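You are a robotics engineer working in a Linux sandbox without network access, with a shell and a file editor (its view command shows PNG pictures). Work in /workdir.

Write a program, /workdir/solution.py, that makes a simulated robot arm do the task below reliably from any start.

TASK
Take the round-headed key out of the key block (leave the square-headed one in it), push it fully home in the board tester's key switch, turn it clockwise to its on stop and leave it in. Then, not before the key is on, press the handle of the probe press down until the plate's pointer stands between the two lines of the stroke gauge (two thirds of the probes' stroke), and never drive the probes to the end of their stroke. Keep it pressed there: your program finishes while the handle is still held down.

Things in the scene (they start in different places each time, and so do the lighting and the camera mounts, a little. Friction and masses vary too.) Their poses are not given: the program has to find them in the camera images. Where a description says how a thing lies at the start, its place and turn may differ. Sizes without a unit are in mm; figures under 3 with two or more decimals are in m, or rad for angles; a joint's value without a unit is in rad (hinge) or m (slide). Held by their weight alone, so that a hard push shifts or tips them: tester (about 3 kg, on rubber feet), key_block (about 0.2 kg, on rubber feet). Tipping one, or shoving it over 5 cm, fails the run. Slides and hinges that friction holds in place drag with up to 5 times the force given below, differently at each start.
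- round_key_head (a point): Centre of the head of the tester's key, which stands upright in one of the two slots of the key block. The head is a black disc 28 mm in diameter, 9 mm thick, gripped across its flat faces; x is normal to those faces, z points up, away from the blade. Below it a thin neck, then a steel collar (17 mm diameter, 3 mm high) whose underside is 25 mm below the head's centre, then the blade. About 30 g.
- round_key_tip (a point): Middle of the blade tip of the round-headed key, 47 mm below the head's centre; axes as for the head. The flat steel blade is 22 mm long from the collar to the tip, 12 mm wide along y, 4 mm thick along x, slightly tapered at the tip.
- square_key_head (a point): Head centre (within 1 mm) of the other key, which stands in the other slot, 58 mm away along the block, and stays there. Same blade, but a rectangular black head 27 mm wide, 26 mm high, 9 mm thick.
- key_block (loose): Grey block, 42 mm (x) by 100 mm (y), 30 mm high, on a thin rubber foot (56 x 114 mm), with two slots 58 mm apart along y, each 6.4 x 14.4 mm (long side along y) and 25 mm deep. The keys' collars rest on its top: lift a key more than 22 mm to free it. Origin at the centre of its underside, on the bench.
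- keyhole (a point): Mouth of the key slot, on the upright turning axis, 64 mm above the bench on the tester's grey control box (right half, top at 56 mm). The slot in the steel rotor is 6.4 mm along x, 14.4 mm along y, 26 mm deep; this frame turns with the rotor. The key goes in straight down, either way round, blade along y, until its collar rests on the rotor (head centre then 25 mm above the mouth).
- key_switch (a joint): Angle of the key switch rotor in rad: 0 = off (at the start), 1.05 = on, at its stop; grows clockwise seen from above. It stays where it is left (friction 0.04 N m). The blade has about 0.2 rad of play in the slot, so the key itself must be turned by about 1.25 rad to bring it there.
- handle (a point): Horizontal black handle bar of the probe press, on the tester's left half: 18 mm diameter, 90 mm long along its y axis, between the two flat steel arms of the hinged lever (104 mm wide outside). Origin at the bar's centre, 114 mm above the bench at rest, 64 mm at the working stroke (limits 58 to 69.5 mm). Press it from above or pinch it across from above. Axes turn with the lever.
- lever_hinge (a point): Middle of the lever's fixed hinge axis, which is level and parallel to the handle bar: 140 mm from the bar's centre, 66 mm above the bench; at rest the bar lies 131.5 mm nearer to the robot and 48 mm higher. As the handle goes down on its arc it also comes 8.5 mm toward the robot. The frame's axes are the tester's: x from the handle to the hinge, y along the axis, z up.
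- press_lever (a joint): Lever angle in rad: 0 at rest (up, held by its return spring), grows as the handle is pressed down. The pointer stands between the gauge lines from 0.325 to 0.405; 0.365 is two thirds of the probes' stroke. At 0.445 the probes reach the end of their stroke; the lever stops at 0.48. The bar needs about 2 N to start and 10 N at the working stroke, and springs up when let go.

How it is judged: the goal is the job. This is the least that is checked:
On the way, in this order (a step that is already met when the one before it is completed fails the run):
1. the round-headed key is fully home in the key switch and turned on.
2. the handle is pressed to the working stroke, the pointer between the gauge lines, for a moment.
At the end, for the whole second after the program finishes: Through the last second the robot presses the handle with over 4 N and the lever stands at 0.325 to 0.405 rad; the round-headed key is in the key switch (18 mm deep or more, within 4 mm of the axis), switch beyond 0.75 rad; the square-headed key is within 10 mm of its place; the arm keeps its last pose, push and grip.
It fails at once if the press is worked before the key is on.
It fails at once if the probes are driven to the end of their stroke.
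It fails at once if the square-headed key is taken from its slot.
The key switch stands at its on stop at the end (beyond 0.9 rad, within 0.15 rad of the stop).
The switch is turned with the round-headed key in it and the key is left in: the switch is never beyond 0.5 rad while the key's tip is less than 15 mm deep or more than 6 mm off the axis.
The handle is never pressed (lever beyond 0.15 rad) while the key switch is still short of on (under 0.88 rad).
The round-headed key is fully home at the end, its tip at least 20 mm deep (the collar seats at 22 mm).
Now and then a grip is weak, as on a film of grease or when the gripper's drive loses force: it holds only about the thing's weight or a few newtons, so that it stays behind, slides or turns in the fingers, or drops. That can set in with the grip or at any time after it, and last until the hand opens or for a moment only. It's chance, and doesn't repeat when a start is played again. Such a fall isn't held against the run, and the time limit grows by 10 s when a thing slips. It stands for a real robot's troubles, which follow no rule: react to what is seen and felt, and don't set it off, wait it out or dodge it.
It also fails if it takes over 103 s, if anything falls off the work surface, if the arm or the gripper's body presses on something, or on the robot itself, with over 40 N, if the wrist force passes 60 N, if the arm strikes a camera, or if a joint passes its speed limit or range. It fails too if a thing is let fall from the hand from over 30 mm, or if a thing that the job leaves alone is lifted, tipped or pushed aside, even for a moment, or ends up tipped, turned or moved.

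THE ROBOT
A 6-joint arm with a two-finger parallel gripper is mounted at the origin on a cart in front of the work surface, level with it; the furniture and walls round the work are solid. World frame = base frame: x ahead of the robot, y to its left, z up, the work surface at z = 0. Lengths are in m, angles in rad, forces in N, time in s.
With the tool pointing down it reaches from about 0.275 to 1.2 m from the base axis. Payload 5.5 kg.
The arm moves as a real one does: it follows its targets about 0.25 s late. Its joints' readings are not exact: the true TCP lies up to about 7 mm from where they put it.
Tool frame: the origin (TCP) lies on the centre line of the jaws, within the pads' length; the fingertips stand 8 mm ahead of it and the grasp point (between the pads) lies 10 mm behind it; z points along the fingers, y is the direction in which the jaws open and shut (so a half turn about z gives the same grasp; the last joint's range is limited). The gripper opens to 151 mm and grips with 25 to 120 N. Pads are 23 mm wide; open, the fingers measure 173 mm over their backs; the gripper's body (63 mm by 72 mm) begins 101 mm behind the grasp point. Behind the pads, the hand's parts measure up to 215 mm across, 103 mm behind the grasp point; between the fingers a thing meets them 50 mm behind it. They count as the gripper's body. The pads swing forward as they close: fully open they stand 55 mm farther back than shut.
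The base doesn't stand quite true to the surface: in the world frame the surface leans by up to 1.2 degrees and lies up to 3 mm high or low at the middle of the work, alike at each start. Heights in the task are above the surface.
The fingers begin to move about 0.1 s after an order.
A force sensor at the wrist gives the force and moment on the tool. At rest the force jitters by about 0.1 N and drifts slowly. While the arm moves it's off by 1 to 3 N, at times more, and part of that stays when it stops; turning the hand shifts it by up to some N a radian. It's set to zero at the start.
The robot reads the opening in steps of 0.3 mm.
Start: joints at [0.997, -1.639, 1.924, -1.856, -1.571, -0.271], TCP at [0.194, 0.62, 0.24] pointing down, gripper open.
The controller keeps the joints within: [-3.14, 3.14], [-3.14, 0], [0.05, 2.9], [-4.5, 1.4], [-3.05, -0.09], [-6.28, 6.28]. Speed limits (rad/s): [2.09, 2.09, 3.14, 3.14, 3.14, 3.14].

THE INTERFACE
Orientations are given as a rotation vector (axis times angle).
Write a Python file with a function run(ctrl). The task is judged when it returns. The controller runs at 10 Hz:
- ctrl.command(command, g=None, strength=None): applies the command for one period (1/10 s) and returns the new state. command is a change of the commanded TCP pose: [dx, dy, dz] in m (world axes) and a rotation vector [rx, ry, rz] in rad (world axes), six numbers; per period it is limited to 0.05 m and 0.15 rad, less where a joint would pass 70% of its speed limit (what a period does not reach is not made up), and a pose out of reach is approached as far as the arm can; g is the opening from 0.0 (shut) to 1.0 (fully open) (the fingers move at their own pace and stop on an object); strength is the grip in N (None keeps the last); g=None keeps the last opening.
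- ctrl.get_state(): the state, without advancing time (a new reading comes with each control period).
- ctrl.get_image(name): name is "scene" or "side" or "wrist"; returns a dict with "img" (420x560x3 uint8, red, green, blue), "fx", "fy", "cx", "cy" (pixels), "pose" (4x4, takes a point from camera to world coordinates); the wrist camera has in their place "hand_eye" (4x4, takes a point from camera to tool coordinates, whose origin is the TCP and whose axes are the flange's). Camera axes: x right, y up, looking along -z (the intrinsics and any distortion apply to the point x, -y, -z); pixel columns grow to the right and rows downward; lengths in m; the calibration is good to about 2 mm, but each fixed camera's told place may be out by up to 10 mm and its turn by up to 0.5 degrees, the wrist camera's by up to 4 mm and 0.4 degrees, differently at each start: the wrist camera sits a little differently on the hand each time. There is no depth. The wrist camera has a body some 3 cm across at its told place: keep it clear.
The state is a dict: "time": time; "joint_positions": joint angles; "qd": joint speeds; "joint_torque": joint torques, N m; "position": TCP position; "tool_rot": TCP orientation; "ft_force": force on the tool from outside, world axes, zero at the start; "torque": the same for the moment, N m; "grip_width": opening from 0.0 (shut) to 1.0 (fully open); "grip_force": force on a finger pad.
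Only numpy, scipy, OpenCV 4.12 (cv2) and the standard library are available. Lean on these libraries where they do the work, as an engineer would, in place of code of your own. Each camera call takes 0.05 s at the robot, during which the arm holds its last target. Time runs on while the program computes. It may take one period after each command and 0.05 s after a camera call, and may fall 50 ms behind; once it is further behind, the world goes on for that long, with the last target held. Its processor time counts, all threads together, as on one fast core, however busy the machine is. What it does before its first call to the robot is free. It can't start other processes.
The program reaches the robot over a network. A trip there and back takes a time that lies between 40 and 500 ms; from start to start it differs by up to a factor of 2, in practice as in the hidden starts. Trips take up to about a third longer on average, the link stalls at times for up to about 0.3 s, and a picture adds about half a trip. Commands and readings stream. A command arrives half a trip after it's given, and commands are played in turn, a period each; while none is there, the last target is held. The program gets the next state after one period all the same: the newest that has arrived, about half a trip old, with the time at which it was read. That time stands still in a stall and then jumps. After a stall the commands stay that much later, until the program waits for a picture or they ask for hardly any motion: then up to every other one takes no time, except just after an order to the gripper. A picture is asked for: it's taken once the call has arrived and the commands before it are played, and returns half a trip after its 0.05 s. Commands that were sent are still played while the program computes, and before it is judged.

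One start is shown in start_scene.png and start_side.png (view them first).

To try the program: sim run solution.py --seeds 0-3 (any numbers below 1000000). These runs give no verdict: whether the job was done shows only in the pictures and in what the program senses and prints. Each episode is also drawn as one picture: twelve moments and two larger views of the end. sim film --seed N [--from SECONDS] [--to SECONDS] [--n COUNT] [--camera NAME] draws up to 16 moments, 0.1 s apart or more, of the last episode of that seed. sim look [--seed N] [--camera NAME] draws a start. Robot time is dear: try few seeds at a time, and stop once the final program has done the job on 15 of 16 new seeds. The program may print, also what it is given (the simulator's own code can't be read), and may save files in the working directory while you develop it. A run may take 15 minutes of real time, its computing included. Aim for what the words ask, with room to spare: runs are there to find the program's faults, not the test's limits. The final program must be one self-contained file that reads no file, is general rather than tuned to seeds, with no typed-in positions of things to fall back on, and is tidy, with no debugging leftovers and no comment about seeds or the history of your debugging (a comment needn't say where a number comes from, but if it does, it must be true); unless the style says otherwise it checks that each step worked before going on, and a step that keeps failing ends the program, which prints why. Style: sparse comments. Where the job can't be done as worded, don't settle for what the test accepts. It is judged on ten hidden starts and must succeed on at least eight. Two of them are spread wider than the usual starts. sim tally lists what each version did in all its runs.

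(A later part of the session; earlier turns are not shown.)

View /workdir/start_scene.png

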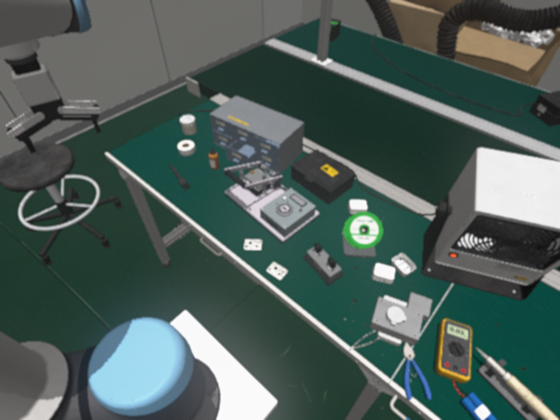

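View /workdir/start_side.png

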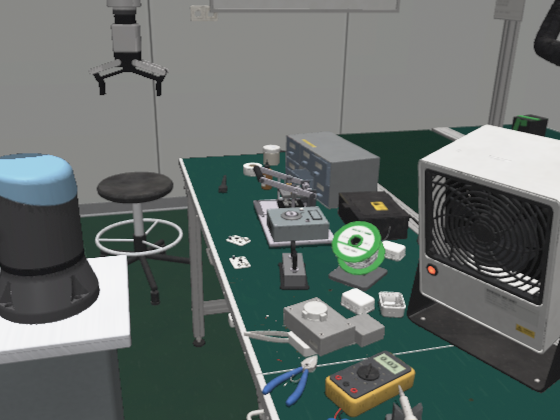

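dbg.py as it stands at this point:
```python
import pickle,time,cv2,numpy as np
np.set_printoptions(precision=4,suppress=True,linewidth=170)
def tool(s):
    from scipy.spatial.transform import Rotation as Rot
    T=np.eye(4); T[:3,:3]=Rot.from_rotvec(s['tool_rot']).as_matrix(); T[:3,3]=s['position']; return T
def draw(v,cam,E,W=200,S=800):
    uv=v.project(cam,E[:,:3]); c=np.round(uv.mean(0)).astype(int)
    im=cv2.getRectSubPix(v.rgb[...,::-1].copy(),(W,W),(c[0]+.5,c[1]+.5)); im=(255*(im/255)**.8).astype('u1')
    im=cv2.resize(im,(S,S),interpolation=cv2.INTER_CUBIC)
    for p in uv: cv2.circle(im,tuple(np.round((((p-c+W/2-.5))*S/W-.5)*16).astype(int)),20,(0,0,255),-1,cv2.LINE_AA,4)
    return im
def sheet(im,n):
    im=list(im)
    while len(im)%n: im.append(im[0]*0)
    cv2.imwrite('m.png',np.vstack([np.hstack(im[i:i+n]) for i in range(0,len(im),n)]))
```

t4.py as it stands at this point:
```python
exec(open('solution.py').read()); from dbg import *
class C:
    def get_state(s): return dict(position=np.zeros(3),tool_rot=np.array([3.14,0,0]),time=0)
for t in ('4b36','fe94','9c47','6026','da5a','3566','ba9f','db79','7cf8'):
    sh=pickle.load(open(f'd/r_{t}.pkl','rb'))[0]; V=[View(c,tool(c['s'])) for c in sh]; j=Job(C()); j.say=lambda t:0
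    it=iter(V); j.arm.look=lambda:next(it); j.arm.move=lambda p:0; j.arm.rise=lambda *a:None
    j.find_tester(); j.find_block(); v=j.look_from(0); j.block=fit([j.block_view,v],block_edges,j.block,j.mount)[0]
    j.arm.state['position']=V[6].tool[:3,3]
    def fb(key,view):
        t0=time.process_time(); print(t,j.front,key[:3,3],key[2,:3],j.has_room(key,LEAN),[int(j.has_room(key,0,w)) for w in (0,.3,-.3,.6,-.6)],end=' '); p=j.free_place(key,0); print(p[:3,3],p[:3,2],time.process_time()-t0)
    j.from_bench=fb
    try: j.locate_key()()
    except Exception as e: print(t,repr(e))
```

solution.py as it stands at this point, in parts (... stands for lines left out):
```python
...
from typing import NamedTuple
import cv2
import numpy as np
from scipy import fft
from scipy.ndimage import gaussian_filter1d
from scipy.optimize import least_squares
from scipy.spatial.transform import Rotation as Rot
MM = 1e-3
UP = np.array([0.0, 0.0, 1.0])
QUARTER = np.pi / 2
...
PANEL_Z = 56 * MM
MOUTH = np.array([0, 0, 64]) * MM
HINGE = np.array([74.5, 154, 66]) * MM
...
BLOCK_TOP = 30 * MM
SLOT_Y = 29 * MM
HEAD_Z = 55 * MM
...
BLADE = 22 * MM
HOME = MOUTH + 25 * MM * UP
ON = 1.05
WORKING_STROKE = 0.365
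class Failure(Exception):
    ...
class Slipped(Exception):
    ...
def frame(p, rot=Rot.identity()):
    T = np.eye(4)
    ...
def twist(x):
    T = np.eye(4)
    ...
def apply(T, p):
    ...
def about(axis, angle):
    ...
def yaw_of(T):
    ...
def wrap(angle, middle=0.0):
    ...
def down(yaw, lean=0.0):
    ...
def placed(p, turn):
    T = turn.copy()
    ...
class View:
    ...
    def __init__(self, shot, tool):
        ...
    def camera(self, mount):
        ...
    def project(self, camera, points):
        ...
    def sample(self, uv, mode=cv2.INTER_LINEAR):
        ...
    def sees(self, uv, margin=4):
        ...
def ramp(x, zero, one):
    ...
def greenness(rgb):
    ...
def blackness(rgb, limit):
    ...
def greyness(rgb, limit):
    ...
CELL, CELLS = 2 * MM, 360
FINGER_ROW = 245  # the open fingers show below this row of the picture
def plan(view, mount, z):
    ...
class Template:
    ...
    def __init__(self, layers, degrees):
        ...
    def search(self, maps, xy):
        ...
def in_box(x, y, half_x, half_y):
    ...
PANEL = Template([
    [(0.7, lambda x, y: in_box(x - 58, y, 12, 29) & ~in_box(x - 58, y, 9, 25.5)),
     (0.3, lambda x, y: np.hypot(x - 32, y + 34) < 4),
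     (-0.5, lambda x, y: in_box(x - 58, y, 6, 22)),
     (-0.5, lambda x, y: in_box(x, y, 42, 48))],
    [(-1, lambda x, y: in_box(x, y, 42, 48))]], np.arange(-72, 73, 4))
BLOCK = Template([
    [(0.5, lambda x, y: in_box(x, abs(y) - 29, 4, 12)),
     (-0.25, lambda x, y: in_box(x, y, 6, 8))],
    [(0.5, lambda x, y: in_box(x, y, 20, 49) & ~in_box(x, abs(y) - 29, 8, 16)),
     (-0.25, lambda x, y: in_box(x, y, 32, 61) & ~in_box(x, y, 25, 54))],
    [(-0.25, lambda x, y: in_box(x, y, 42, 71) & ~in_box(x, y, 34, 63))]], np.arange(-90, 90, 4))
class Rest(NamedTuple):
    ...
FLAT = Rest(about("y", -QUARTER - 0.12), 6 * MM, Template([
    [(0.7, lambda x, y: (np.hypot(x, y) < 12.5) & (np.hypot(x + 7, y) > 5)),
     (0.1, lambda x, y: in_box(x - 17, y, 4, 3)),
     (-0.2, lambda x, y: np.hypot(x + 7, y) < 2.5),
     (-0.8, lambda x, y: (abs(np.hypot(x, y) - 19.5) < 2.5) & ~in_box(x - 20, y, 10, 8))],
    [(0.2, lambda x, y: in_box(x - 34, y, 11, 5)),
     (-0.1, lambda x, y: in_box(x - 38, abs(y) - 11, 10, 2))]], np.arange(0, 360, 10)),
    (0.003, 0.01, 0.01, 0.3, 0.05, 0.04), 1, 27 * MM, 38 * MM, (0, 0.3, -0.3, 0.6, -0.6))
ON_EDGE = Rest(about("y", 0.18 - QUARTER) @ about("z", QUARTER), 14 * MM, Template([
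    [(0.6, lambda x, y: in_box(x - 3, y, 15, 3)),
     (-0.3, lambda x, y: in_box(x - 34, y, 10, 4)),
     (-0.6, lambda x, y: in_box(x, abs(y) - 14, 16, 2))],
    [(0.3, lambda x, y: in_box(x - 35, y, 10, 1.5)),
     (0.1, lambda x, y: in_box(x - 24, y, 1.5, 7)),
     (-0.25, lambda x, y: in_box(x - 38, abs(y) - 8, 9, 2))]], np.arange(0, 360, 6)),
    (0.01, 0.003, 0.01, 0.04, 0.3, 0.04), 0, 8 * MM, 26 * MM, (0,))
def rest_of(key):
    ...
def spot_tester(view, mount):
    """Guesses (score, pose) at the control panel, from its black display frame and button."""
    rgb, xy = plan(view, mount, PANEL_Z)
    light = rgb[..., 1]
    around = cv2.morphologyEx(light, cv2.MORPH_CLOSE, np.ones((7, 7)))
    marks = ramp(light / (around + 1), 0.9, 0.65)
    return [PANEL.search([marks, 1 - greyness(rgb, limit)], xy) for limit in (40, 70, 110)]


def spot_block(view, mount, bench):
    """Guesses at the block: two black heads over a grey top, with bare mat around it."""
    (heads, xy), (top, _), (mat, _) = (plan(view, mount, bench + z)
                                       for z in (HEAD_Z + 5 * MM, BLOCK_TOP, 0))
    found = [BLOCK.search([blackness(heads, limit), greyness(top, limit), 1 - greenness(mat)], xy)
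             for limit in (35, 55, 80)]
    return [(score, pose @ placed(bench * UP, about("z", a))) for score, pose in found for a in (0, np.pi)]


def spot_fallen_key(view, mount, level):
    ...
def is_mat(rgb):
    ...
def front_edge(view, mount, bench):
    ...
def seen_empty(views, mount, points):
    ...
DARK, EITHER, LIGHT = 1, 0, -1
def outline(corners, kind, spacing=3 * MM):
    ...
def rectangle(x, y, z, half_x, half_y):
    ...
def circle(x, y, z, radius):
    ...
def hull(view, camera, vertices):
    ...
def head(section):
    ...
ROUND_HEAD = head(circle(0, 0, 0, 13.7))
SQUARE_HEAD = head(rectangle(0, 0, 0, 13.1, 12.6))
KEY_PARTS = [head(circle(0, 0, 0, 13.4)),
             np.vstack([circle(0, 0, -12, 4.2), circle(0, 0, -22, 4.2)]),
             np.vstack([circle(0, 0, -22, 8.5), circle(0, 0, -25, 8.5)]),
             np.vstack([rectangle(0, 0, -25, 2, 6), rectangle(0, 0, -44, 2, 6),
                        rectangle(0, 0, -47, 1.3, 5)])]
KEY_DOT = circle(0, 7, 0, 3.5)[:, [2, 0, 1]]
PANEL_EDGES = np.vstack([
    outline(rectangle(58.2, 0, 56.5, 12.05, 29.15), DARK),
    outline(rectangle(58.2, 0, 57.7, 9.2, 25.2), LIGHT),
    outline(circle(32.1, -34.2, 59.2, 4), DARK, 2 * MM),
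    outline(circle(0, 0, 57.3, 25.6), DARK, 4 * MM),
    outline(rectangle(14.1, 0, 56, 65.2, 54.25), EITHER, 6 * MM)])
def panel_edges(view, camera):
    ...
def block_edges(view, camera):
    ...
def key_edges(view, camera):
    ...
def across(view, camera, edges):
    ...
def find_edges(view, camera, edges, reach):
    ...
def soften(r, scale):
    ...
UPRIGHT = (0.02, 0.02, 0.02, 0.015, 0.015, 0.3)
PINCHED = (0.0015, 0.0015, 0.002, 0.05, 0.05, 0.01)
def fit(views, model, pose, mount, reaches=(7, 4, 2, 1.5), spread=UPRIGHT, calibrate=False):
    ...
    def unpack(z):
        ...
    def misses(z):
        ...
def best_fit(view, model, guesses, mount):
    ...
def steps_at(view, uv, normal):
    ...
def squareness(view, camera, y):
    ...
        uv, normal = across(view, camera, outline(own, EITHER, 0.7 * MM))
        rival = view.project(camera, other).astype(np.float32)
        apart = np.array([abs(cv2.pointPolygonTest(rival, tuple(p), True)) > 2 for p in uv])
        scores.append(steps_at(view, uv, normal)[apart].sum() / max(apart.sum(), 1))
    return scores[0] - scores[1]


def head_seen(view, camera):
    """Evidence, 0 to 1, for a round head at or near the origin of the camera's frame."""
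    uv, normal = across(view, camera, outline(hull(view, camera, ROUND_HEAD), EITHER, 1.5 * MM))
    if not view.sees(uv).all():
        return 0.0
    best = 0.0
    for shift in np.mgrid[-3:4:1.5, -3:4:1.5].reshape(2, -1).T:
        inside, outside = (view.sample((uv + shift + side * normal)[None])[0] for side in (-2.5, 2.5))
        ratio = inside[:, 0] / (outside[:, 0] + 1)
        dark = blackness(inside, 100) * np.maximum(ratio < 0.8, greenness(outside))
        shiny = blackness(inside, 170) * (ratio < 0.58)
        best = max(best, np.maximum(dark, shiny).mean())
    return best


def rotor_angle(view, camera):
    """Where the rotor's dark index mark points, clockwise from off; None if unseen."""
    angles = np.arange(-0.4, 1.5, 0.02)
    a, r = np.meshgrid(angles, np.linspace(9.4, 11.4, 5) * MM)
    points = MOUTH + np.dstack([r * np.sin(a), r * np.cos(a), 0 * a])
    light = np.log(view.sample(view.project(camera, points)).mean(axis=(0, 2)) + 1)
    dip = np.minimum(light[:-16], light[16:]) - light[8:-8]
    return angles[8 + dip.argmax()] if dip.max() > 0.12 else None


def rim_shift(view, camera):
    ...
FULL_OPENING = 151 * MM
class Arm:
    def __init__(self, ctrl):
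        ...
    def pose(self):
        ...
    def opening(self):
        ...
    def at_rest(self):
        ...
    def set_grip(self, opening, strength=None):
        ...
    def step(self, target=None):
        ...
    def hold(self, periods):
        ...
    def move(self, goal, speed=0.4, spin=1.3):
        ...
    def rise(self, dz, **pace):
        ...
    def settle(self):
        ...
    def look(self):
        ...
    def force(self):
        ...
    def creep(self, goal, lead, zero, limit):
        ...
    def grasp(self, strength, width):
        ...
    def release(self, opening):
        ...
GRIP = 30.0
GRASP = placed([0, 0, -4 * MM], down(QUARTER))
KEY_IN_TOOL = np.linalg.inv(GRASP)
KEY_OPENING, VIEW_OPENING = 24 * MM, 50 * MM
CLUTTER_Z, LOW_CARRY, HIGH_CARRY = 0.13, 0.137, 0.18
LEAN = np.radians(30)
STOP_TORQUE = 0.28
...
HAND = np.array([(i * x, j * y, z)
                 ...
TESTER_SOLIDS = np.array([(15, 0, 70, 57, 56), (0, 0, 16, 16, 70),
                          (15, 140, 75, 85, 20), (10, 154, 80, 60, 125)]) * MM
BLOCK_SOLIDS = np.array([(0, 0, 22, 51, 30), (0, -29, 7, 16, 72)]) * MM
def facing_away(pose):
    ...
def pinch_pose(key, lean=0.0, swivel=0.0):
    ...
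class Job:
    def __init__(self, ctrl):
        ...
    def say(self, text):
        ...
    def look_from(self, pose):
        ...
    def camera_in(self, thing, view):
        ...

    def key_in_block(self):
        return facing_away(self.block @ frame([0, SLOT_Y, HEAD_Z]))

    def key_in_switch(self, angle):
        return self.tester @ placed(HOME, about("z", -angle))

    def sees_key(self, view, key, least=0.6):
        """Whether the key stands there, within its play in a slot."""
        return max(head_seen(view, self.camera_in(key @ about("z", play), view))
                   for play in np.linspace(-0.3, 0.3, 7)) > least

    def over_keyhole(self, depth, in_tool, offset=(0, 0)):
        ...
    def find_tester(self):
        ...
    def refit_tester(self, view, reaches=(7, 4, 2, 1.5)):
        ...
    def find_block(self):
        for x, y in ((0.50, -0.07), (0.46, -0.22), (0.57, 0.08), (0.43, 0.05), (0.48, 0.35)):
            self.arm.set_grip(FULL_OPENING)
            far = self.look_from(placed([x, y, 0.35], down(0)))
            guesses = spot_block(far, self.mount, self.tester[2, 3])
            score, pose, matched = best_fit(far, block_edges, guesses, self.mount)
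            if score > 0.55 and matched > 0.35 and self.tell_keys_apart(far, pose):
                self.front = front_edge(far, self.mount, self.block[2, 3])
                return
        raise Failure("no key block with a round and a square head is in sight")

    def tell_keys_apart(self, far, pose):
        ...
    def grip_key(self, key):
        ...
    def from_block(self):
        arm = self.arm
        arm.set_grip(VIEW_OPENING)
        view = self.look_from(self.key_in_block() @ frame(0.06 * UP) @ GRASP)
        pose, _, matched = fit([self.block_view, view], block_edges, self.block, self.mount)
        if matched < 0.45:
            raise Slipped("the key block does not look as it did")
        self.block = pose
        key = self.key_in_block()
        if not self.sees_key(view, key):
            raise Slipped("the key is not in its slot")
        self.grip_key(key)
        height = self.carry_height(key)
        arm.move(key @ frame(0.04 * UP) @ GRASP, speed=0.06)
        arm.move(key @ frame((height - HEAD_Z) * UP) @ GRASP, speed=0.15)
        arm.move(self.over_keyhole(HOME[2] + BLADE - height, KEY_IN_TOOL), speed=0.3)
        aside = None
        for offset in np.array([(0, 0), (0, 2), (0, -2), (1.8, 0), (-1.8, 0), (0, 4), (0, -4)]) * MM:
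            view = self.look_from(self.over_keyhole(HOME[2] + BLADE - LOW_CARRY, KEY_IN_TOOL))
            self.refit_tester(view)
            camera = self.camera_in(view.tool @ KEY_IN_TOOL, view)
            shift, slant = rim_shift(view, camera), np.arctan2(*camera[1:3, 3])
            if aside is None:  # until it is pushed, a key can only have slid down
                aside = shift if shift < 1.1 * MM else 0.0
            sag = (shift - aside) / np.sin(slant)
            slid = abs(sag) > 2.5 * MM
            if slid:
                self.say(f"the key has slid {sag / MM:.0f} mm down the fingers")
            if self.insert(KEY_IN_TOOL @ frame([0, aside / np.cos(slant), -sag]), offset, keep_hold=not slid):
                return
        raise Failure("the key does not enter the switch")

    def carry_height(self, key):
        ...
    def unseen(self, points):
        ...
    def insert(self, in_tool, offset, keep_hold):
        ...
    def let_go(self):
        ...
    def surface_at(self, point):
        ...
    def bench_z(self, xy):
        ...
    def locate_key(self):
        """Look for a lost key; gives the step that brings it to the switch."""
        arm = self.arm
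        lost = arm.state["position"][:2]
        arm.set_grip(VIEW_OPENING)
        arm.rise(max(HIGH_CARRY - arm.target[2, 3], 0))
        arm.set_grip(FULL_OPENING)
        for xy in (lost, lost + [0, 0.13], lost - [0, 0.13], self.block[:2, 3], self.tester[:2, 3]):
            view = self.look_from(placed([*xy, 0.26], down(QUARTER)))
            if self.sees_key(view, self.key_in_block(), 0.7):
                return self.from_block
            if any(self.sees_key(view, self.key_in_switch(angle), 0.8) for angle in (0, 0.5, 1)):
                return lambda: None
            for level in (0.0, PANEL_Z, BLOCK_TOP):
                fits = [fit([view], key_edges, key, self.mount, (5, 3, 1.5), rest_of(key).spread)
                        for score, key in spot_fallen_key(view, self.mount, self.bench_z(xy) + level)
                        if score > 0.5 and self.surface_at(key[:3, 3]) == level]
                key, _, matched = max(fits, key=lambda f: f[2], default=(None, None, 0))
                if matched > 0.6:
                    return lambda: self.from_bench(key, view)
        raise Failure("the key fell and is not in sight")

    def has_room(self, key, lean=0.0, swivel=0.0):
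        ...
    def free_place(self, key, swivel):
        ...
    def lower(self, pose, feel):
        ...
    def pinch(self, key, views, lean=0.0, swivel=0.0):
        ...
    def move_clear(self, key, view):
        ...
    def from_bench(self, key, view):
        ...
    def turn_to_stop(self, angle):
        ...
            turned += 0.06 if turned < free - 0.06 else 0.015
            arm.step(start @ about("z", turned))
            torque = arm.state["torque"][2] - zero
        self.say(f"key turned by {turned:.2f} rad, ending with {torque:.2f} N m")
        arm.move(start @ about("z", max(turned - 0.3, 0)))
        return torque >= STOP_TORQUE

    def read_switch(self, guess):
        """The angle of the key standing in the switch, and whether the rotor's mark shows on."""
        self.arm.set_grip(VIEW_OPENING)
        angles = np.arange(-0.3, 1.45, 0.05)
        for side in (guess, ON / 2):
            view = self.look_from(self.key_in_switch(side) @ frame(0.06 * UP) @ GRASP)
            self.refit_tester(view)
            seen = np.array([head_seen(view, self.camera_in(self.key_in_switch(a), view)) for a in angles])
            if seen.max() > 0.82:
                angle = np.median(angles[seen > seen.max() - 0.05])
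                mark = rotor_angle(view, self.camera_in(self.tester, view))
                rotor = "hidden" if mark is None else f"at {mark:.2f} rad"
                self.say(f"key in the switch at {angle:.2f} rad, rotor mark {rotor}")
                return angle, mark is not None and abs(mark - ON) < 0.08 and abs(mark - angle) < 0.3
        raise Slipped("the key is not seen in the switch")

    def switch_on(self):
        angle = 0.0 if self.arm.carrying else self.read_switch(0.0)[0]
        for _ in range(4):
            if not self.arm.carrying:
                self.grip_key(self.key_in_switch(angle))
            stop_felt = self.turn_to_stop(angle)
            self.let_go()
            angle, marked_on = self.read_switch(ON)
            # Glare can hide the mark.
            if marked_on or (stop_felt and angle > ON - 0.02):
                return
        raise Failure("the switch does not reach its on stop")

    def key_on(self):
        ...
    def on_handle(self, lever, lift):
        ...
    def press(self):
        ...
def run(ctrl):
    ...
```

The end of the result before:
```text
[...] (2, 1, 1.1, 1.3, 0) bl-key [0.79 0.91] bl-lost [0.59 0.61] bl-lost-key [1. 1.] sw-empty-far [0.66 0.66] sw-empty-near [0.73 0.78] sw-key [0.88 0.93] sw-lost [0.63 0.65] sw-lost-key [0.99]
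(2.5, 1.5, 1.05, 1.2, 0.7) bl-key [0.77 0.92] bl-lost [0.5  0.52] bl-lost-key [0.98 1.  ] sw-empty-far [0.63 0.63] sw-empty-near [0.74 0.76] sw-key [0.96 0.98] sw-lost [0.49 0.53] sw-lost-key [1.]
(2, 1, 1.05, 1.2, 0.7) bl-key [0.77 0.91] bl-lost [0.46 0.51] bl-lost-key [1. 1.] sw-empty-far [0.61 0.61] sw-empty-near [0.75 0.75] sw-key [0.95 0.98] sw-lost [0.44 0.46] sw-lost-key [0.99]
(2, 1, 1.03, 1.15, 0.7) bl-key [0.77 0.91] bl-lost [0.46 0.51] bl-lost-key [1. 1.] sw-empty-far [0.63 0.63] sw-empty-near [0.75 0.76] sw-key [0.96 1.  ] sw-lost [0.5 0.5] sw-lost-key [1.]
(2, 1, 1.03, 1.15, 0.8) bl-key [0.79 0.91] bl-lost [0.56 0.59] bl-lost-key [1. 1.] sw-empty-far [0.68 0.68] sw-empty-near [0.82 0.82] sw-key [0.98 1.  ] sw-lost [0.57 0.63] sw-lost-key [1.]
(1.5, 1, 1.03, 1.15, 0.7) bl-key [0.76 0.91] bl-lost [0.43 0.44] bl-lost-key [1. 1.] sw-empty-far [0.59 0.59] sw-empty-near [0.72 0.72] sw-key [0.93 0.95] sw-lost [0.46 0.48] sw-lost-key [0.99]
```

```bash
cd /workdir && python3 - <<'E'
s=open('vis.py').read()
a=s.index('def head_seen'); b=s.index('def rotor_angle')
s=s[:a]+'''def head_seen(view, camera):
    """The share of a round head's outline that shows, near the origin of the camera's frame."""
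    uv, normal = across(view, camera, outline(hull(view, camera, ROUND_HEAD), EITHER, 1.5 * MM))
    if not view.sees(uv).all():
        return 0.0
    shifts = np.mgrid[-3:4, -3:4].reshape(2, -1).T[:, None]
    inside, outside = (view.sample(uv + shifts + side * normal) for side in (-1.5, 1.5))
    darker = ramp((outside[..., 0] + 5) / (inside[..., 0] + 5), 1.05, 1.2)
    return (np.maximum(darker, greenness(outside)) * (1 - greenness(inside))).mean(axis=1).max()


'''+s[b:]
open('vis.py','w').write(s)
s=open('job.py').read()
def rep(a,b):
    global s
    assert s.count(a)==1,a
    s=s.replace(a,b)
rep('''    def sees_key(self, view, key, least=0.6):''','''    def sees_key(self, view, key):''')
rep('''for play in np.linspace(-0.3, 0.3, 7)) > least''','''for play in np.linspace(-0.3, 0.3, 7)) > 0.78''')
rep('''        if not self.sees_key(view, key):
            raise Slipped("the key is not in its slot")
''','')
rep("self.key_in_block(), 0.7)","self.key_in_block())")
rep("self.key_in_switch(angle), 0.8)","self.key_in_switch(angle))")
rep("def read_switch(self, guess):","def read_switch(self, guess, least=0.85):")
rep("seen.max() > 0.82","seen.max() > least")
rep("self.read_switch(ON)","self.read_switch(ON, 0.7) if stop_felt else self.read_switch(ON)")
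open('job.py','w').write(s)
E
cat vis.py arm.py job.py > solution.py
cat > t15.py <<'E'
exec(open('solution.py').read()); from dbg import *
import sys,glob
class C:
    def get_state(s): return dict(position=np.zeros(3),tool_rot=np.array([3.14,0,0]),time=0)
gain,add=map(float,sys.argv[1:3]); bad=0; S=[]
for f in sorted(glob.glob('d/r_*.pkl')):
    sh,log=pickle.load(open(f,'rb')); sh=[c for c in sh if 'hand_eye' in c and np.abs(c['s']['qd']).max()<0.01]
    V=[View(c,tool(c['s'])) for c in sh]
    for v in V: v.rgb=np.clip(v.rgb*gain+add*(1-greenness(v.rgb))[...,None]*(1-v.rgb*gain/255),0,255).astype('f4')
    j=Job(C()); out=[]; j.say=lambda t:out.append(t)
    it=iter(V); j.arm.look=lambda:next(it); j.arm.move=lambda p:0
    try:
        st=best_fit(V[0],panel_edges,spot_tester(V[0],j.mount),j.mount); j.find_tester()
        sb=best_fit(V[3],block_edges,spot_block(V[3],j.mount,j.tester[2,3]),j.mount)
        S.append([st[0],st[2],sb[0],sb[2]])
        j.find_block(); n=len(j.views); v=next(it); p,_,m=fit([j.block_view,v],block_edges,j.block,j.mount)
        if n!=5 or m<0.55: print(f,n,m,out)
        for v in it:
            c=sh[V.index(v)]; p=(np.linalg.inv(j.tester)@v.tool)[:3,3]
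            if np.hypot(*p[:2])<0.005 and 0.14<p[2]<0.15 and c['s']['grip_width']>0.25:
                j.look_from=lambda p:v; a,ok=j.read_switch(0)
                if not(abs(a)<0.15 or 1.08<a<1.3): print(f,out[-1])
    except Exception as e: print(f,'FAIL',repr(e),np.round(S[-1],2) if S else '')
print(gain,add,np.sort(S,axis=0)[:3].round(2).T.tolist())
E
for a in "1 0" "1 30" "1 60" "1 90"; do python3 t15.py $a > "o_${a// /_}.txt" 2>&1 & done; wait; tail -n 14 o_1_*.txt
```

```text
==> o_1_0.txt <==
1.0 0.0 [[0.68, 0.71, 0.72], [0.8, 0.86, 0.86], [0.72, 0.82, 0.82], [0.78, 0.79, 0.8]]

==> o_1_30.txt <==
d/r_6d79.pkl FAIL Failure('no key block with a round and a square head is in sight') [0.54 0.97 0.52 0.09]
1.0 30.0 [[0.54, 0.6, 0.67], [0.79, 0.84, 0.84], [0.52, 0.56, 0.56], [0.09, 0.76, 0.77]]

==> o_1_60.txt <==
d/r_aa02.pkl FAIL Failure('no key block with a round and a square head is in sight') [0.66 0.97 0.48 0.84]
d/r_ab38.pkl FAIL Failure('no key block with a round and a square head is in sight') [0.75 0.97 0.5  0.84]
d/r_ba9f.pkl FAIL Failure('no key block with a round and a square head is in sight') [0.75 0.97 0.46 0.79]
d/r_bb3e.pkl FAIL Failure('no key block with a round and a square head is in sight') [0.76 0.99 0.53 0.89]
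d/r_c71b.pkl FAIL Failure('no key block with a round and a square head is in sight') [0.74 0.96 0.49 0.83]
d/r_d1c5.pkl FAIL Failure('no key block with a round and a square head is in sight') [0.7  0.97 0.33 0.29]
d/r_da39.pkl FAIL Failure('no key block with a round and a square head is in sight') [0.67 0.9  0.38 0.77]
d/r_da5a.pkl FAIL Failure('no key block with a round and a square head is in sight') [0.56 0.97 0.4  0.82]
d/r_db79.pkl FAIL Failure('no key block with a round and a square head is in sight') [0.59 0.95 0.4  0.71]
d/r_e03d.pkl FAIL Failure('no key block with a round and a square head is in sight') [0.75 0.97 0.47 0.81]
d/r_e3d5.pkl FAIL Failure('no key block with a round and a square head is in sight') [0.67 0.97 0.41 0.79]
d/r_e801.pkl FAIL Failure('no key block with a round and a square head is in sight') [0.8  0.92 0.44 0.86]
d/r_fe94.pkl FAIL Failure('no key block with a round and a square head is in sight') [0.73 0.98 0.45 0.84]
1.0 60.0 [[0.42, 0.54, 0.56], [0.06, 0.76, 0.82], [0.27, 0.3, 0.33], [0.2, 0.24, 0.29]]

==> o_1_90.txt <==
d/r_ab38.pkl FAIL Failure('no key block with a round and a square head is in sight') [0.65 0.97 0.41 0.84]
d/r_ba9f.pkl FAIL Failure('no key block with a round and a square head is in sight') [0.69 0.97 0.38 0.67]
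d/r_bb3e.pkl FAIL Failure('no key block with a round and a square head is in sight') [0.65 0.99 0.45 0.84]
d/r_c71b.pkl FAIL Failure('no key block with a round and a square head is in sight') [0.68 0.97 0.41 0.85]
d/r_d1c5.pkl FAIL Failure('no key block with a round and a square head is in sight') [0.56 0.96 0.32 0.27]
d/r_d4c9.pkl FAIL Failure('no key block with a round and a square head is in sight') [0.66 0.99 0.42 0.9 ]
d/r_da39.pkl FAIL Failure('no key block with a round and a square head is in sight') [0.59 0.88 0.35 0.2 ]
d/r_da5a.pkl FAIL Failure('the close views of the tester do not agree') [0.59 0.88 0.35 0.2 ]
d/r_db79.pkl FAIL Failure('the close views of the tester do not agree') [0.59 0.88 0.35 0.2 ]
d/r_e03d.pkl FAIL Failure('no key block with a round and a square head is in sight') [0.69 0.97 0.38 0.67]
d/r_e3d5.pkl FAIL Failure('no key block with a round and a square head is in sight') [0.54 0.97 0.4  0.74]
d/r_e801.pkl FAIL Failure('no key block with a round and a square head is in sight') [0.74 0.9  0.42 0.83]
d/r_fe94.pkl FAIL Failure('no key block with a round and a square head is in sight') [0.61 0.97 0.36 0.84]
1.0 90.0 [[0.54, 0.54, 0.55], [0.07, 0.75, 0.8], [0.28, 0.32, 0.32], [0.19, 0.2, 0.27]]
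```

```bash
cd /workdir && sed -i 's/for limit in (35, 55, 80)\]/for limit in (35, 55, 80, 105, 135)]/; s/for limit in (40, 70, 110)\]/for limit in (40, 70, 110, 150)]/' vis.py && sed -i 's/if score > 0.55 and matched > 0.35 and self.tell/if score + matched > 0.95 and self.tell/' job.py && cat vis.py arm.py job.py > solution.py; rm o_*.txt
for a in "1 0" "1 30" "1 60" "0.6 0"; do python3 t15.py $a > "o_${a// /_}.txt" 2>&1 & done; wait; tail -n 14 o_*.txt
```

```text
==> o_0.6_0.txt <==
0.6 0.0 [[0.68, 0.71, 0.72], [0.79, 0.8, 0.86], [0.79, 0.79, 0.8], [0.77, 0.78, 0.8]]

==> o_1_0.txt <==
1.0 0.0 [[0.68, 0.71, 0.72], [0.8, 0.86, 0.86], [0.72, 0.82, 0.82], [0.78, 0.79, 0.8]]

==> o_1_30.txt <==
1.0 30.0 [[0.54, 0.6, 0.67], [0.79, 0.84, 0.84], [0.72, 0.75, 0.78], [0.75, 0.76, 0.77]]

==> o_1_60.txt <==
d/r_6d79.pkl 6 0.0048543689320388345 ['tester at [0.446 0.165], 92% of its edges matched', "key block at [0.511 0.006], heads' shapes differ by 0.96"]
d/r_6d79.pkl FAIL Slipped('the key is not seen in the switch') [0.54 0.06 0.65 0.96]
1.0 60.0 [[0.42, 0.54, 0.56], [0.06, 0.76, 0.82], [0.65, 0.71, 0.71], [0.72, 0.76, 0.76]]
```

```bash
cd /workdir && cat > t16.py <<'E'
exec(open('solution.py').read()); from dbg import *
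import sys,glob
class C:
    def get_state(s): return dict(position=np.zeros(3),tool_rot=np.array([3.14,0,0]),time=0)
S=[];T=[]
for f in sorted(glob.glob('d/r_*.pkl')):
    sh,log=pickle.load(open(f,'rb')); sh=[c for c in sh if 'hand_eye' in c and np.abs(c['s']['qd']).max()<0.01]
    V=[View(c,tool(c['s'])) for c in sh]; j=Job(C()); j.say=lambda t:0
    it=iter(V); j.arm.look=lambda:next(it); j.arm.move=lambda p:0
    j.find_tester(); j.find_block()
    for v in (V[0],V[3]):
        P=apply(j.block,np.vstack([rectangle(0,0,z,32,60) for z in (0,75)])); uv=v.project(v.camera(j.mount),P)
        cv2.fillConvexPoly(v.rgb,cv2.convexHull(uv.astype('i4')),(5,65,55))
        sb=best_fit(v,block_edges,spot_block(v,j.mount,j.tester[2,3]),j.mount); S.append((sb[0]+sb[2],sb[0],sb[2]))
    v=V[0]; P=apply(j.tester,np.vstack([rectangle(14,0,z,70,60) for z in (0,60)])); uv=v.project(v.camera(j.mount),P)
    cv2.fillConvexPoly(v.rgb,cv2.convexHull(uv.astype('i4')),(5,65,55))
    st=best_fit(v,panel_edges,spot_tester(v,np.zeros(6)),np.zeros(6)); T.append((st[2],st[0]))
print(np.array(sorted(S)[-6:]).round(2)); print(np.array(sorted(T)[-4:]).round(2))
E
python3 t16.py
```

```text
[[0.88 0.46 0.42]
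 [0.89 0.52 0.38]
 [0.9  0.49 0.41]
 [0.93 0.45 0.49]
 [0.97 0.52 0.45]
 [0.99 0.48 0.51]]
[[0.21 0.43]
 [0.21 0.43]
 [0.23 0.46]
 [0.27 0.49]]
```

```bash
cd /workdir && sed -i 's/if score + matched > 0.95 and/if score + matched > 1.15 and/' job.py && cat vis.py arm.py job.py > solution.py && awk 'length>110{print NR": "length}' solution.py; python3 t4.py | cut -c1-110; sim run solution.py --seeds 301,400-402
```

```text
4b36 Failure('the key fell and is not in sight')
fe94 0.3559944396130802 [0.4836 0.1024 0.008 ] [ 0.9883  0.0294 -0.1496] False [1, 0, 1, 0, 1] [0.5236 0.0974 
9c47 0.3560689350872933 [ 0.4251 -0.0824  0.0059] [ 0.9951  0.0023 -0.0989] True [1, 1, 1, 1, 1] [ 0.4201 -0.0
6026 0.3560015308768262 [0.5013 0.0613 0.0145] [ 0.9939  0.0084 -0.1098] True [1, 1, 1, 1, 1] [0.4963 0.0563 0
da5a 0.35597482408747505 [ 0.5596 -0.0187  0.0106] [ 0.9945  0.0077 -0.1044] False [0, 0, 0, 0, 0] [ 0.5396 -0
3566 0.3580144058763238 [0.4418 0.2947 0.0739] [ 0.9933  0.0963 -0.0641] False [0, 0, 0, 0, 0] [0.4518 0.1847 
ba9f 0.3540038676020658 [0.5082 0.1015 0.0189] [ 0.0025 -0.9831  0.183 ] True [1, 1, 1, 1, 1] [0.5032 0.0965 0
db79 Failure('the key fell and is not in sight')
7cf8 0.3539825782811086 [0.4356 0.1305 0.0131] [ 0.9833  0.0011 -0.1818] False [0, 0, 0, 0, 0] [0.4606 0.1105 
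seed 301: ran (52.87 s, 1.05 s of it while the program computed)
  peaks (forces smoothed over 0.04 s; joint_speed as a share of its limit): {'wrist_N': 15.44, 'joint_speed': 0.41}
  printed:
      7.8 s  tester at [0.447 0.165], 95% of its edges matched
     12.6 s  key block at [0.511 0.006], heads' shapes differ by 0.96
     34.1 s  key pushed in by 20.2 mm, ending with 4.6 N
     39.4 s  key turned by 1.56 rad, ending with 0.30 N m
     42.5 s  key in the switch at 1.22 rad, rotor mark at 1.02 rad
     51.2 s  handle held 50.6 mm down with 10.0 N
seed 400: ran (50.91 s, 1.07 s of it while the program computed)
  peaks (forces smoothed over 0.04 s; joint_speed as a share of its limit): {'wrist_N': 14.79, 'joint_speed': 0.45}
  printed:
      7.9 s  tester at [0.506 0.116], 98% of its edges matched
     12.5 s  key block at [ 0.485 -0.081], heads' shapes differ by 1.26
     32.6 s  key pushed in by 19.7 mm, ending with 6.0 N
     37.7 s  key turned by 1.53 rad, ending with 0.30 N m
     40.7 s  key in the switch at 1.05 rad, rotor mark at 1.06 rad
     49.3 s  handle held 50.4 mm down with 9.7 N
seed 401: ran (48.16 s, 1.19 s of it while the program computed)
  peaks (forces smoothed over 0.04 s; joint_speed as a share of its limit): {'wrist_N': 13.97, 'joint_speed': 0.44}
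  printed:
      7.4 s  tester at [0.477 0.166], 97% of its edges matched
     11.9 s  key block at [ 0.45  -0.124], heads' shapes differ by 1.06
     30.3 s  key pushed in by 20.3 mm, ending with 5.4 N
     35.4 s  key turned by 1.53 rad, ending with 0.28 N m
     38.1 s  key in the switch at 1.12 rad, rotor mark at 1.10 rad
     46.6 s  handle held 50.4 mm down with 9.1 N
seed 402: ran (57.18 s, 1.36 s of it while the program computed)
  peaks (forces smoothed over 0.04 s; joint_speed as a share of its limit): {'wrist_N': 22.4, 'joint_speed': 0.43}
  printed:
      7.9 s  tester at [0.558 0.112], 98% of its edges matched
     14.4 s  key block at [ 0.546 -0.21 ], heads' shapes differ by 1.18
     24.6 s  the key has slid 10 mm down the fingers
     33.9 s  key pushed in by 17.2 mm, ending with 9.0 N
     36.9 s  key in the switch at -0.00 rad, rotor mark at 0.00 rad
     44.4 s  key turned by 1.53 rad, ending with 0.29 N m
     47.5 s  key in the switch at 1.20 rad, rotor mark at 1.04 rad
     55.5 s  handle held 50.4 mm down with 9.3 N
seed 301 drawn, picture: /workdir/pics/film_65_301.png
seed 400 drawn, picture: /workdir/pics/film_65_400.png
seed 401 drawn, picture: /workdir/pics/film_65_401.png
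seed 402 drawn, picture: /workdir/pics/film_65_402.png
4 run
```

```bash
cd /workdir && sim run solution.py --seeds 403-408 | grep -v drawn
```

```text
seed 403: ran (50.32 s, 1.21 s of it while the program computed)
  peaks (forces smoothed over 0.04 s; joint_speed as a share of its limit): {'wrist_N': 13.59, 'joint_speed': 0.44}
  printed:
      7.8 s  tester at [0.54 0.17], 99% of its edges matched
     12.6 s  key block at [ 0.488 -0.055], heads' shapes differ by 0.98
     31.9 s  key pushed in by 19.8 mm, ending with 4.1 N
     37.4 s  key turned by 1.57 rad, ending with 0.33 N m
     40.4 s  key in the switch at 1.10 rad, rotor mark at 1.06 rad
     48.7 s  handle held 50.5 mm down with 9.5 N
seed 404: ran (58.0 s, 1.17 s of it while the program computed)
  peaks (forces smoothed over 0.04 s; joint_speed as a share of its limit): {'wrist_N': 15.27, 'joint_speed': 0.44}
  printed:
      7.6 s  tester at [0.425 0.227], 98% of its edges matched
     12.5 s  key block at [ 0.433 -0.067], heads' shapes differ by 1.22
     19.1 s  the fingers are empty
     39.8 s  key pushed in by 20.2 mm, ending with 4.9 N
     44.9 s  key turned by 1.53 rad, ending with 0.29 N m
     47.8 s  key in the switch at 1.22 rad, rotor mark at 1.02 rad
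     56.4 s  handle held 50.8 mm down with 9.1 N
seed 405: ran (52.53 s, 1.18 s of it while the program computed)
  peaks (forces smoothed over 0.04 s; joint_speed as a share of its limit): {'wrist_N': 14.62, 'joint_speed': 0.42}
  printed:
      8.2 s  tester at [0.519 0.068], 92% of its edges matched
     12.8 s  key block at [ 0.44  -0.093], heads' shapes differ by 0.95
     33.8 s  key pushed in by 20.7 mm, ending with 4.4 N
     39.2 s  key turned by 1.57 rad, ending with 0.30 N m
     42.3 s  key in the switch at 1.15 rad, rotor mark at 1.04 rad
     50.9 s  handle held 50.5 mm down with 9.5 N
seed 406: ran (49.88 s, 1.15 s of it while the program computed)
  peaks (forces smoothed over 0.04 s; joint_speed as a share of its limit): {'wrist_N': 16.36, 'joint_speed': 0.42}
  printed:
      7.7 s  tester at [0.478 0.195], 96% of its edges matched
     12.6 s  key block at [0.473 0.009], heads' shapes differ by 0.96
     32.0 s  key pushed in by 20.3 mm, ending with 5.9 N
     37.2 s  key turned by 1.54 rad, ending with 0.31 N m
     40.2 s  key in the switch at 1.10 rad, rotor mark at 1.06 rad
     48.2 s  handle held 50.5 mm down with 9.3 N
seed 407: ran (60.94 s, 1.33 s of it while the program computed)
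  peaks (forces smoothed over 0.04 s; joint_speed as a share of its limit): {'wrist_N': 9.81, 'joint_speed': 0.42}
  printed:
      7.8 s  tester at [0.466 0.218], 96% of its edges matched
     12.9 s  key block at [ 0.531 -0.17 ], heads' shapes differ by 1.17
     37.6 s  key pushed in by 27.2 mm, ending with 1.2 N
     40.5 s  key in the switch at 0.02 rad, rotor mark hidden
     47.6 s  key turned by 1.48 rad, ending with 0.29 N m
     50.5 s  key in the switch at 1.20 rad, rotor mark at 1.02 rad
     59.3 s  handle held 50.5 mm down with 9.4 N
seed 408: ran (53.69 s, 1.1 s of it while the program computed)
  peaks (forces smoothed over 0.04 s; joint_speed as a share of its limit): {'wrist_N': 15.74, 'joint_speed': 0.46}
  printed:
      7.9 s  tester at [0.455 0.255], 94% of its edges matched
     13.2 s  key block at [ 0.444 -0.075], heads' shapes differ by 1.41
     34.9 s  key pushed in by 20.0 mm, ending with 4.1 N
     40.1 s  key turned by 1.54 rad, ending with 0.29 N m
     43.2 s  key in the switch at 1.17 rad, rotor mark at 1.02 rad
     52.0 s  handle held 50.6 mm down with 8.9 N
6 run
```

```bash
cd /workdir && sim run solution.py --seeds 409-415 | grep -v drawn; sim tally | tail -9
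```

```text
seed 409: ran (47.41 s, 1.27 s of it while the program computed)
  peaks (forces smoothed over 0.04 s; joint_speed as a share of its limit): {'wrist_N': 12.99, 'joint_speed': 0.45}
  printed:
      7.4 s  tester at [0.532 0.168], 97% of its edges matched
     11.9 s  key block at [ 0.496 -0.109], heads' shapes differ by 1.26
     30.1 s  key pushed in by 19.9 mm, ending with 4.3 N
     35.1 s  key turned by 1.51 rad, ending with 0.28 N m
     37.8 s  key in the switch at 1.12 rad, rotor mark at 1.06 rad
     45.9 s  handle held 50.6 mm down with 9.4 N
seed 410: ran (47.5 s, 1.25 s of it while the program computed)
  peaks (forces smoothed over 0.04 s; joint_speed as a share of its limit): {'wrist_N': 15.59, 'joint_speed': 0.41}
  printed:
      7.4 s  tester at [0.449 0.231], 98% of its edges matched
     12.1 s  key block at [0.463 0.011], heads' shapes differ by 1.28
     29.8 s  key pushed in by 20.3 mm, ending with 5.7 N
     34.9 s  key turned by 1.53 rad, ending with 0.32 N m
     38.1 s  key in the switch at 1.15 rad, rotor mark at 1.04 rad
     46.0 s  handle held 50.7 mm down with 9.7 N
seed 411: ran (58.63 s, 1.15 s of it while the program computed)
  peaks (forces smoothed over 0.04 s; joint_speed as a share of its limit): {'wrist_N': 15.48, 'joint_speed': 0.44}
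  printed:
      7.6 s  tester at [0.508 0.217], 98% of its edges matched
     12.3 s  key block at [ 0.453 -0.117], heads' shapes differ by 1.17
     18.8 s  the fingers are empty
     39.4 s  key pushed in by 20.8 mm, ending with 5.0 N
     44.7 s  key turned by 1.56 rad, ending with 0.32 N m
     48.4 s  key in the switch at 1.22 rad, rotor mark at 1.04 rad
     57.0 s  handle held 50.5 mm down with 9.8 N
seed 412: ran (48.93 s, 1.25 s of it while the program computed)
  peaks (forces smoothed over 0.04 s; joint_speed as a share of its limit): {'wrist_N': 13.19, 'joint_speed': 0.38}
  printed:
      7.4 s  tester at [0.448 0.276], 98% of its edges matched
     12.5 s  key block at [0.527 0.056], heads' shapes differ by 1.28
     30.9 s  key pushed in by 19.6 mm, ending with 4.2 N
     36.0 s  key turned by 1.53 rad, ending with 0.30 N m
     38.9 s  key in the switch at 1.25 rad, rotor mark at 1.08 rad
     47.4 s  handle held 50.5 mm down with 9.4 N
seed 413: ran (47.95 s, 1.14 s of it while the program computed)
  peaks (forces smoothed over 0.04 s; joint_speed as a share of its limit): {'wrist_N': 14.49, 'joint_speed': 0.45}
  printed:
      7.4 s  tester at [0.442 0.284], 97% of its edges matched
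     12.5 s  key block at [0.451 0.025], heads' shapes differ by 1.29
     30.9 s  key pushed in by 19.9 mm, ending with 6.2 N
     35.8 s  key turned by 1.50 rad, ending with 0.28 N m
     38.5 s  key in the switch at 1.22 rad, rotor mark at 1.06 rad
     46.4 s  handle held 50.5 mm down with 9.0 N
seed 414: ran (49.89 s, 1.15 s of it while the program computed)
  peaks (forces smoothed over 0.04 s; joint_speed as a share of its limit): {'wrist_N': 14.62, 'joint_speed': 0.4}
  printed:
      7.7 s  tester at [0.472 0.186], 97% of its edges matched
     12.7 s  key block at [ 0.484 -0.002], heads' shapes differ by 0.98
     31.9 s  key pushed in by 20.5 mm, ending with 4.0 N
     37.1 s  key turned by 1.54 rad, ending with 0.31 N m
     40.0 s  key in the switch at 1.07 rad, rotor mark at 1.06 rad
     48.3 s  handle held 50.8 mm down with 9.7 N
seed 415: ran (60.99 s, 1.18 s of it while the program computed)
  peaks (forces smoothed over 0.04 s; joint_speed as a share of its limit): {'wrist_N': 15.28, 'joint_speed': 0.42}
  printed:
      7.9 s  tester at [0.477 0.214], 89% of its edges matched
     12.9 s  key block at [0.452 0.012], heads' shapes differ by 1.04
     20.0 s  the fingers are empty
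     42.5 s  key pushed in by 21.7 mm, ending with 4.5 N
     47.9 s  key turned by 1.57 rad, ending with 0.33 N m
     51.0 s  key in the switch at 1.07 rad, rotor mark at 1.04 rad
     59.3 s  handle held 50.6 mm down with 10.1 N
7 run
version 8, x.py: 6 runs, on seeds 2,14,22-25; peak wrist force 50 N, highest fall 108 mm, largest shift of a thing to be left alone 1 mm
version 9, x.py: 4 runs, on seeds 3,7,12,23; peak wrist force 54 N, highest fall 66 mm, largest shift of a thing to be left alone 2 mm
version 10, x.py: 4 runs, on seeds 3,7,12,23; peak wrist force 60 N, highest fall 70 mm, largest shift of a thing to be left alone 2 mm
version 11, solution.py: 10 runs, on seeds 100-109; peak wrist force 18 N, highest fall 0 mm, largest shift of a thing to be left alone 0 mm
version 12, solution.py: 4 runs, on seeds 200-203; peak wrist force 17 N, highest fall 0 mm, largest shift of a thing to be left alone 0 mm
version 13, x.py: 1 runs, on seeds 203; peak wrist force 15 N, highest fall 0 mm, largest shift of a thing to be left alone 0 mm
version 14, solution.py: 4 runs, on seeds 203,300-302; peak wrist force 18 N, highest fall 0 mm, largest shift of a thing to be left alone 0 mm
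version 15, x.py: 1 runs, on seeds 301; peak wrist force 16 N, highest fall 0 mm, largest shift of a thing to be left alone 0 mm
version 16, solution.py as it stands: 17 runs, on seeds 301,400-415; peak wrist force 22 N, highest fall 0 mm, largest shift of a thing to be left alone 0 mm
```

```bash
cd /workdir && python3 - <<'E'
import cv2,glob,numpy as np
ims=[]
for s in range(400,416):
    f=sorted(glob.glob(f'pics/film_*_{s}.png'))[-1]; im=cv2.imread(f)[675+150:675+360,600+170:600+420]
    im=cv2.resize(im,None,fx=1.6,fy=1.6,interpolation=cv2.INTER_CUBIC); cv2.putText(im,str(s),(5,20),0,.7,(0,255,255),2); ims.append(im)
cv2.imwrite('m.png',np.vstack([np.hstack(ims[i:i+4]) for i in range(0,16,4)]))
E
cmp <(cat vis.py arm.py job.py) solution.py && grep -n '#' solution.py | grep -v -- '-----'; grep -nE '^(import|from) |open\(|seed' solution.py
```

View /workdir/m.png

```text
15:# Tester frame: origin on the bench under the keyhole, x from handle to hinge.
19:# Block frame: origin at the centre of its underside.
23:# Key frame: origin at the head's centre, x normal to its faces, z away from the blade.
121:FINGER_ROW = 245  # the open fingers show below this row of the picture
173:    height: float  # of the head's centre
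251:# An edge set has rows of: point (3), tangent (3), kind. Seen in the picture,
252:# a DARK edge is dark inside its outline, a LIGHT edge light inside.
342:    # Shadows on the green mat hardly show in red.
358:# How far a fit may be expected to shift and turn a thing, along its own axes.
497:        if abs(swing) > 0.3:  # go the way round that keeps the last joint in range
527:        # The controller does not make up motion that it had to cut short.
586:# Points on the hand around a fallen key, from rows of (z, half x, inner y, outer y) in mm.
591:# Solids as (x, y, half x, half y, top) in mm.
643:    # Finding things
653:        # Two close views a quarter turn apart show how the camera sits on the hand.
697:    # Bringing the key to the switch
731:            if aside is None:  # until it is pushed, a key can only have slid down
784:    # Recovering a lost key
882:        # The pads square the head with the jaws.
918:        # With the key upright, the wrist has room beyond the tester or on its right.
932:    # Turning
972:            # Glare can hide the mark.
988:    # Pressing
1015:        # The arm and fingers give by about 1 mm under the working load.
2:from typing import NamedTuple
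4:import cv2
5:import numpy as np
6:from scipy import fft
7:from scipy.ndimage import gaussian_filter1d
8:from scipy.optimize import least_squares
9:from scipy.spatial.transform import Rotation as Rot
```

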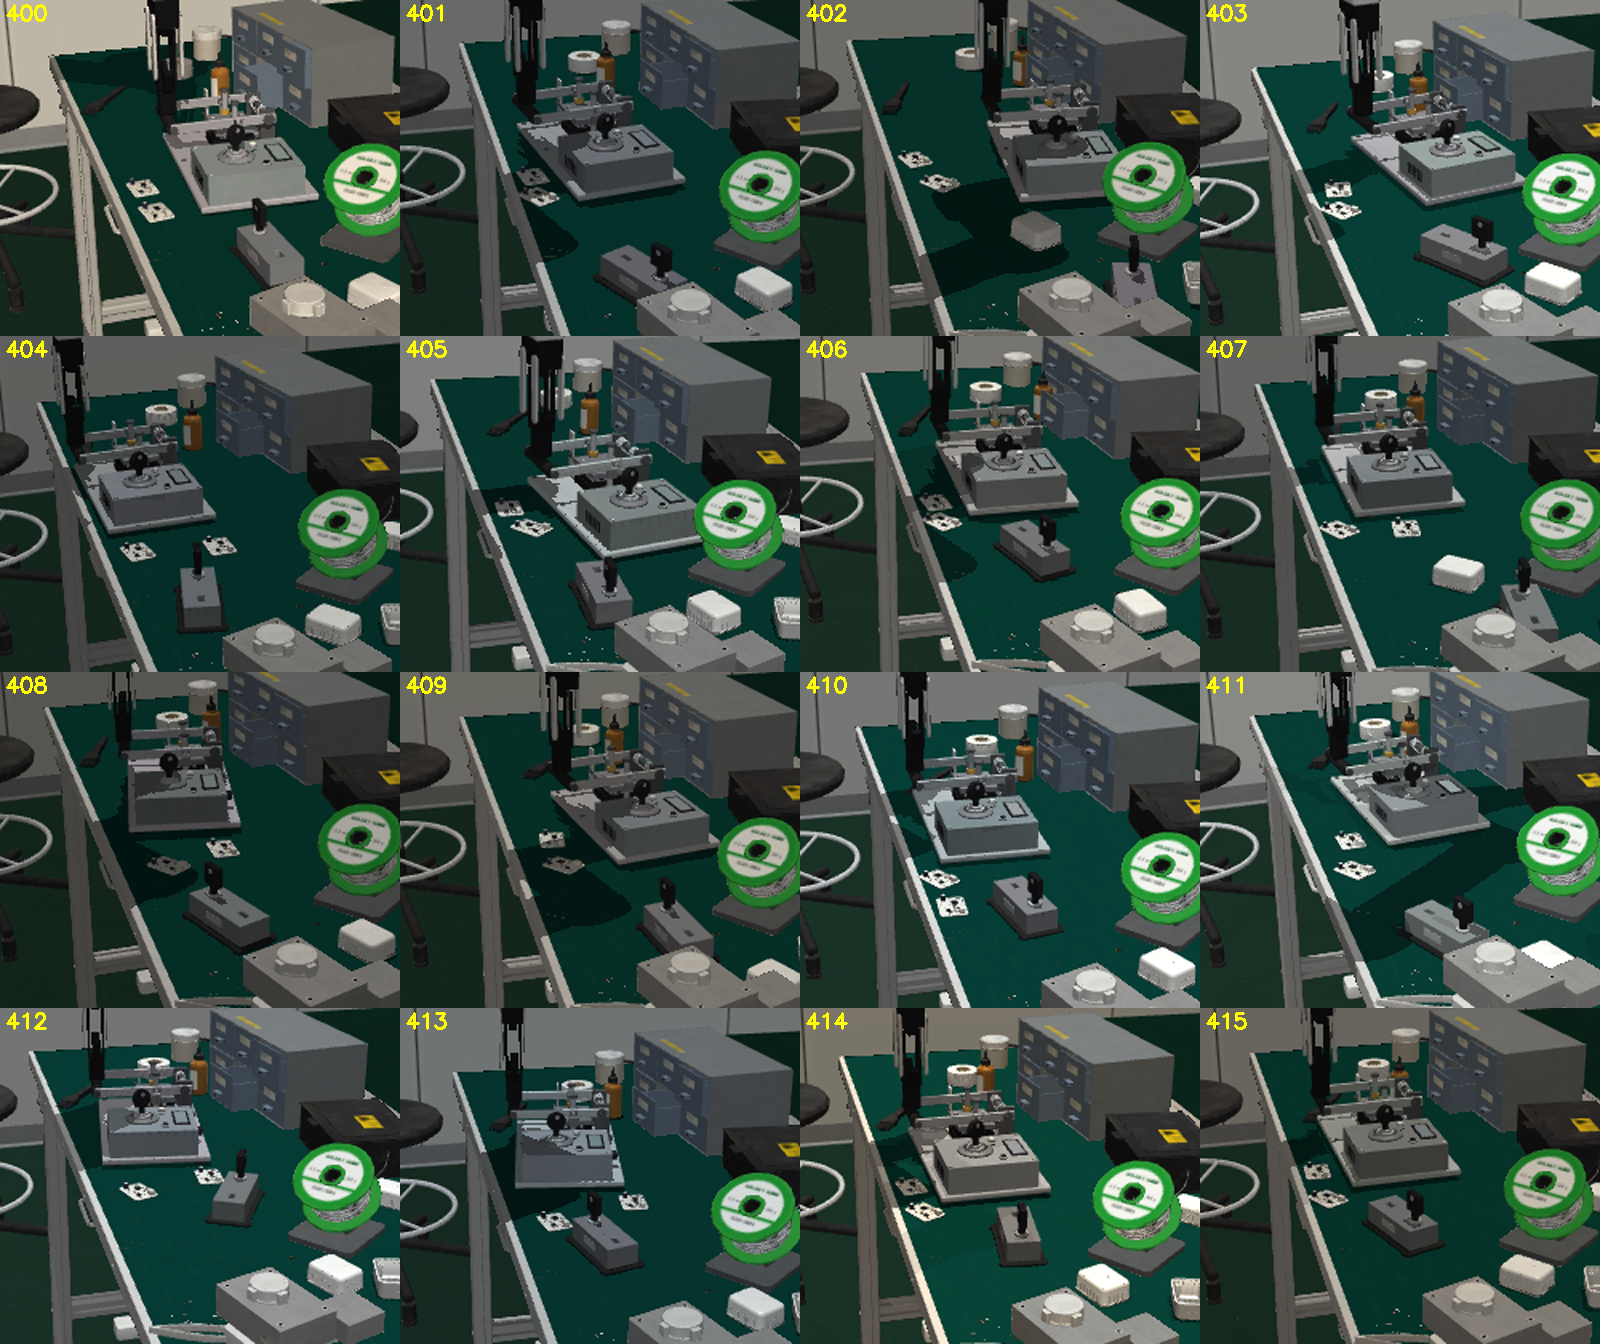

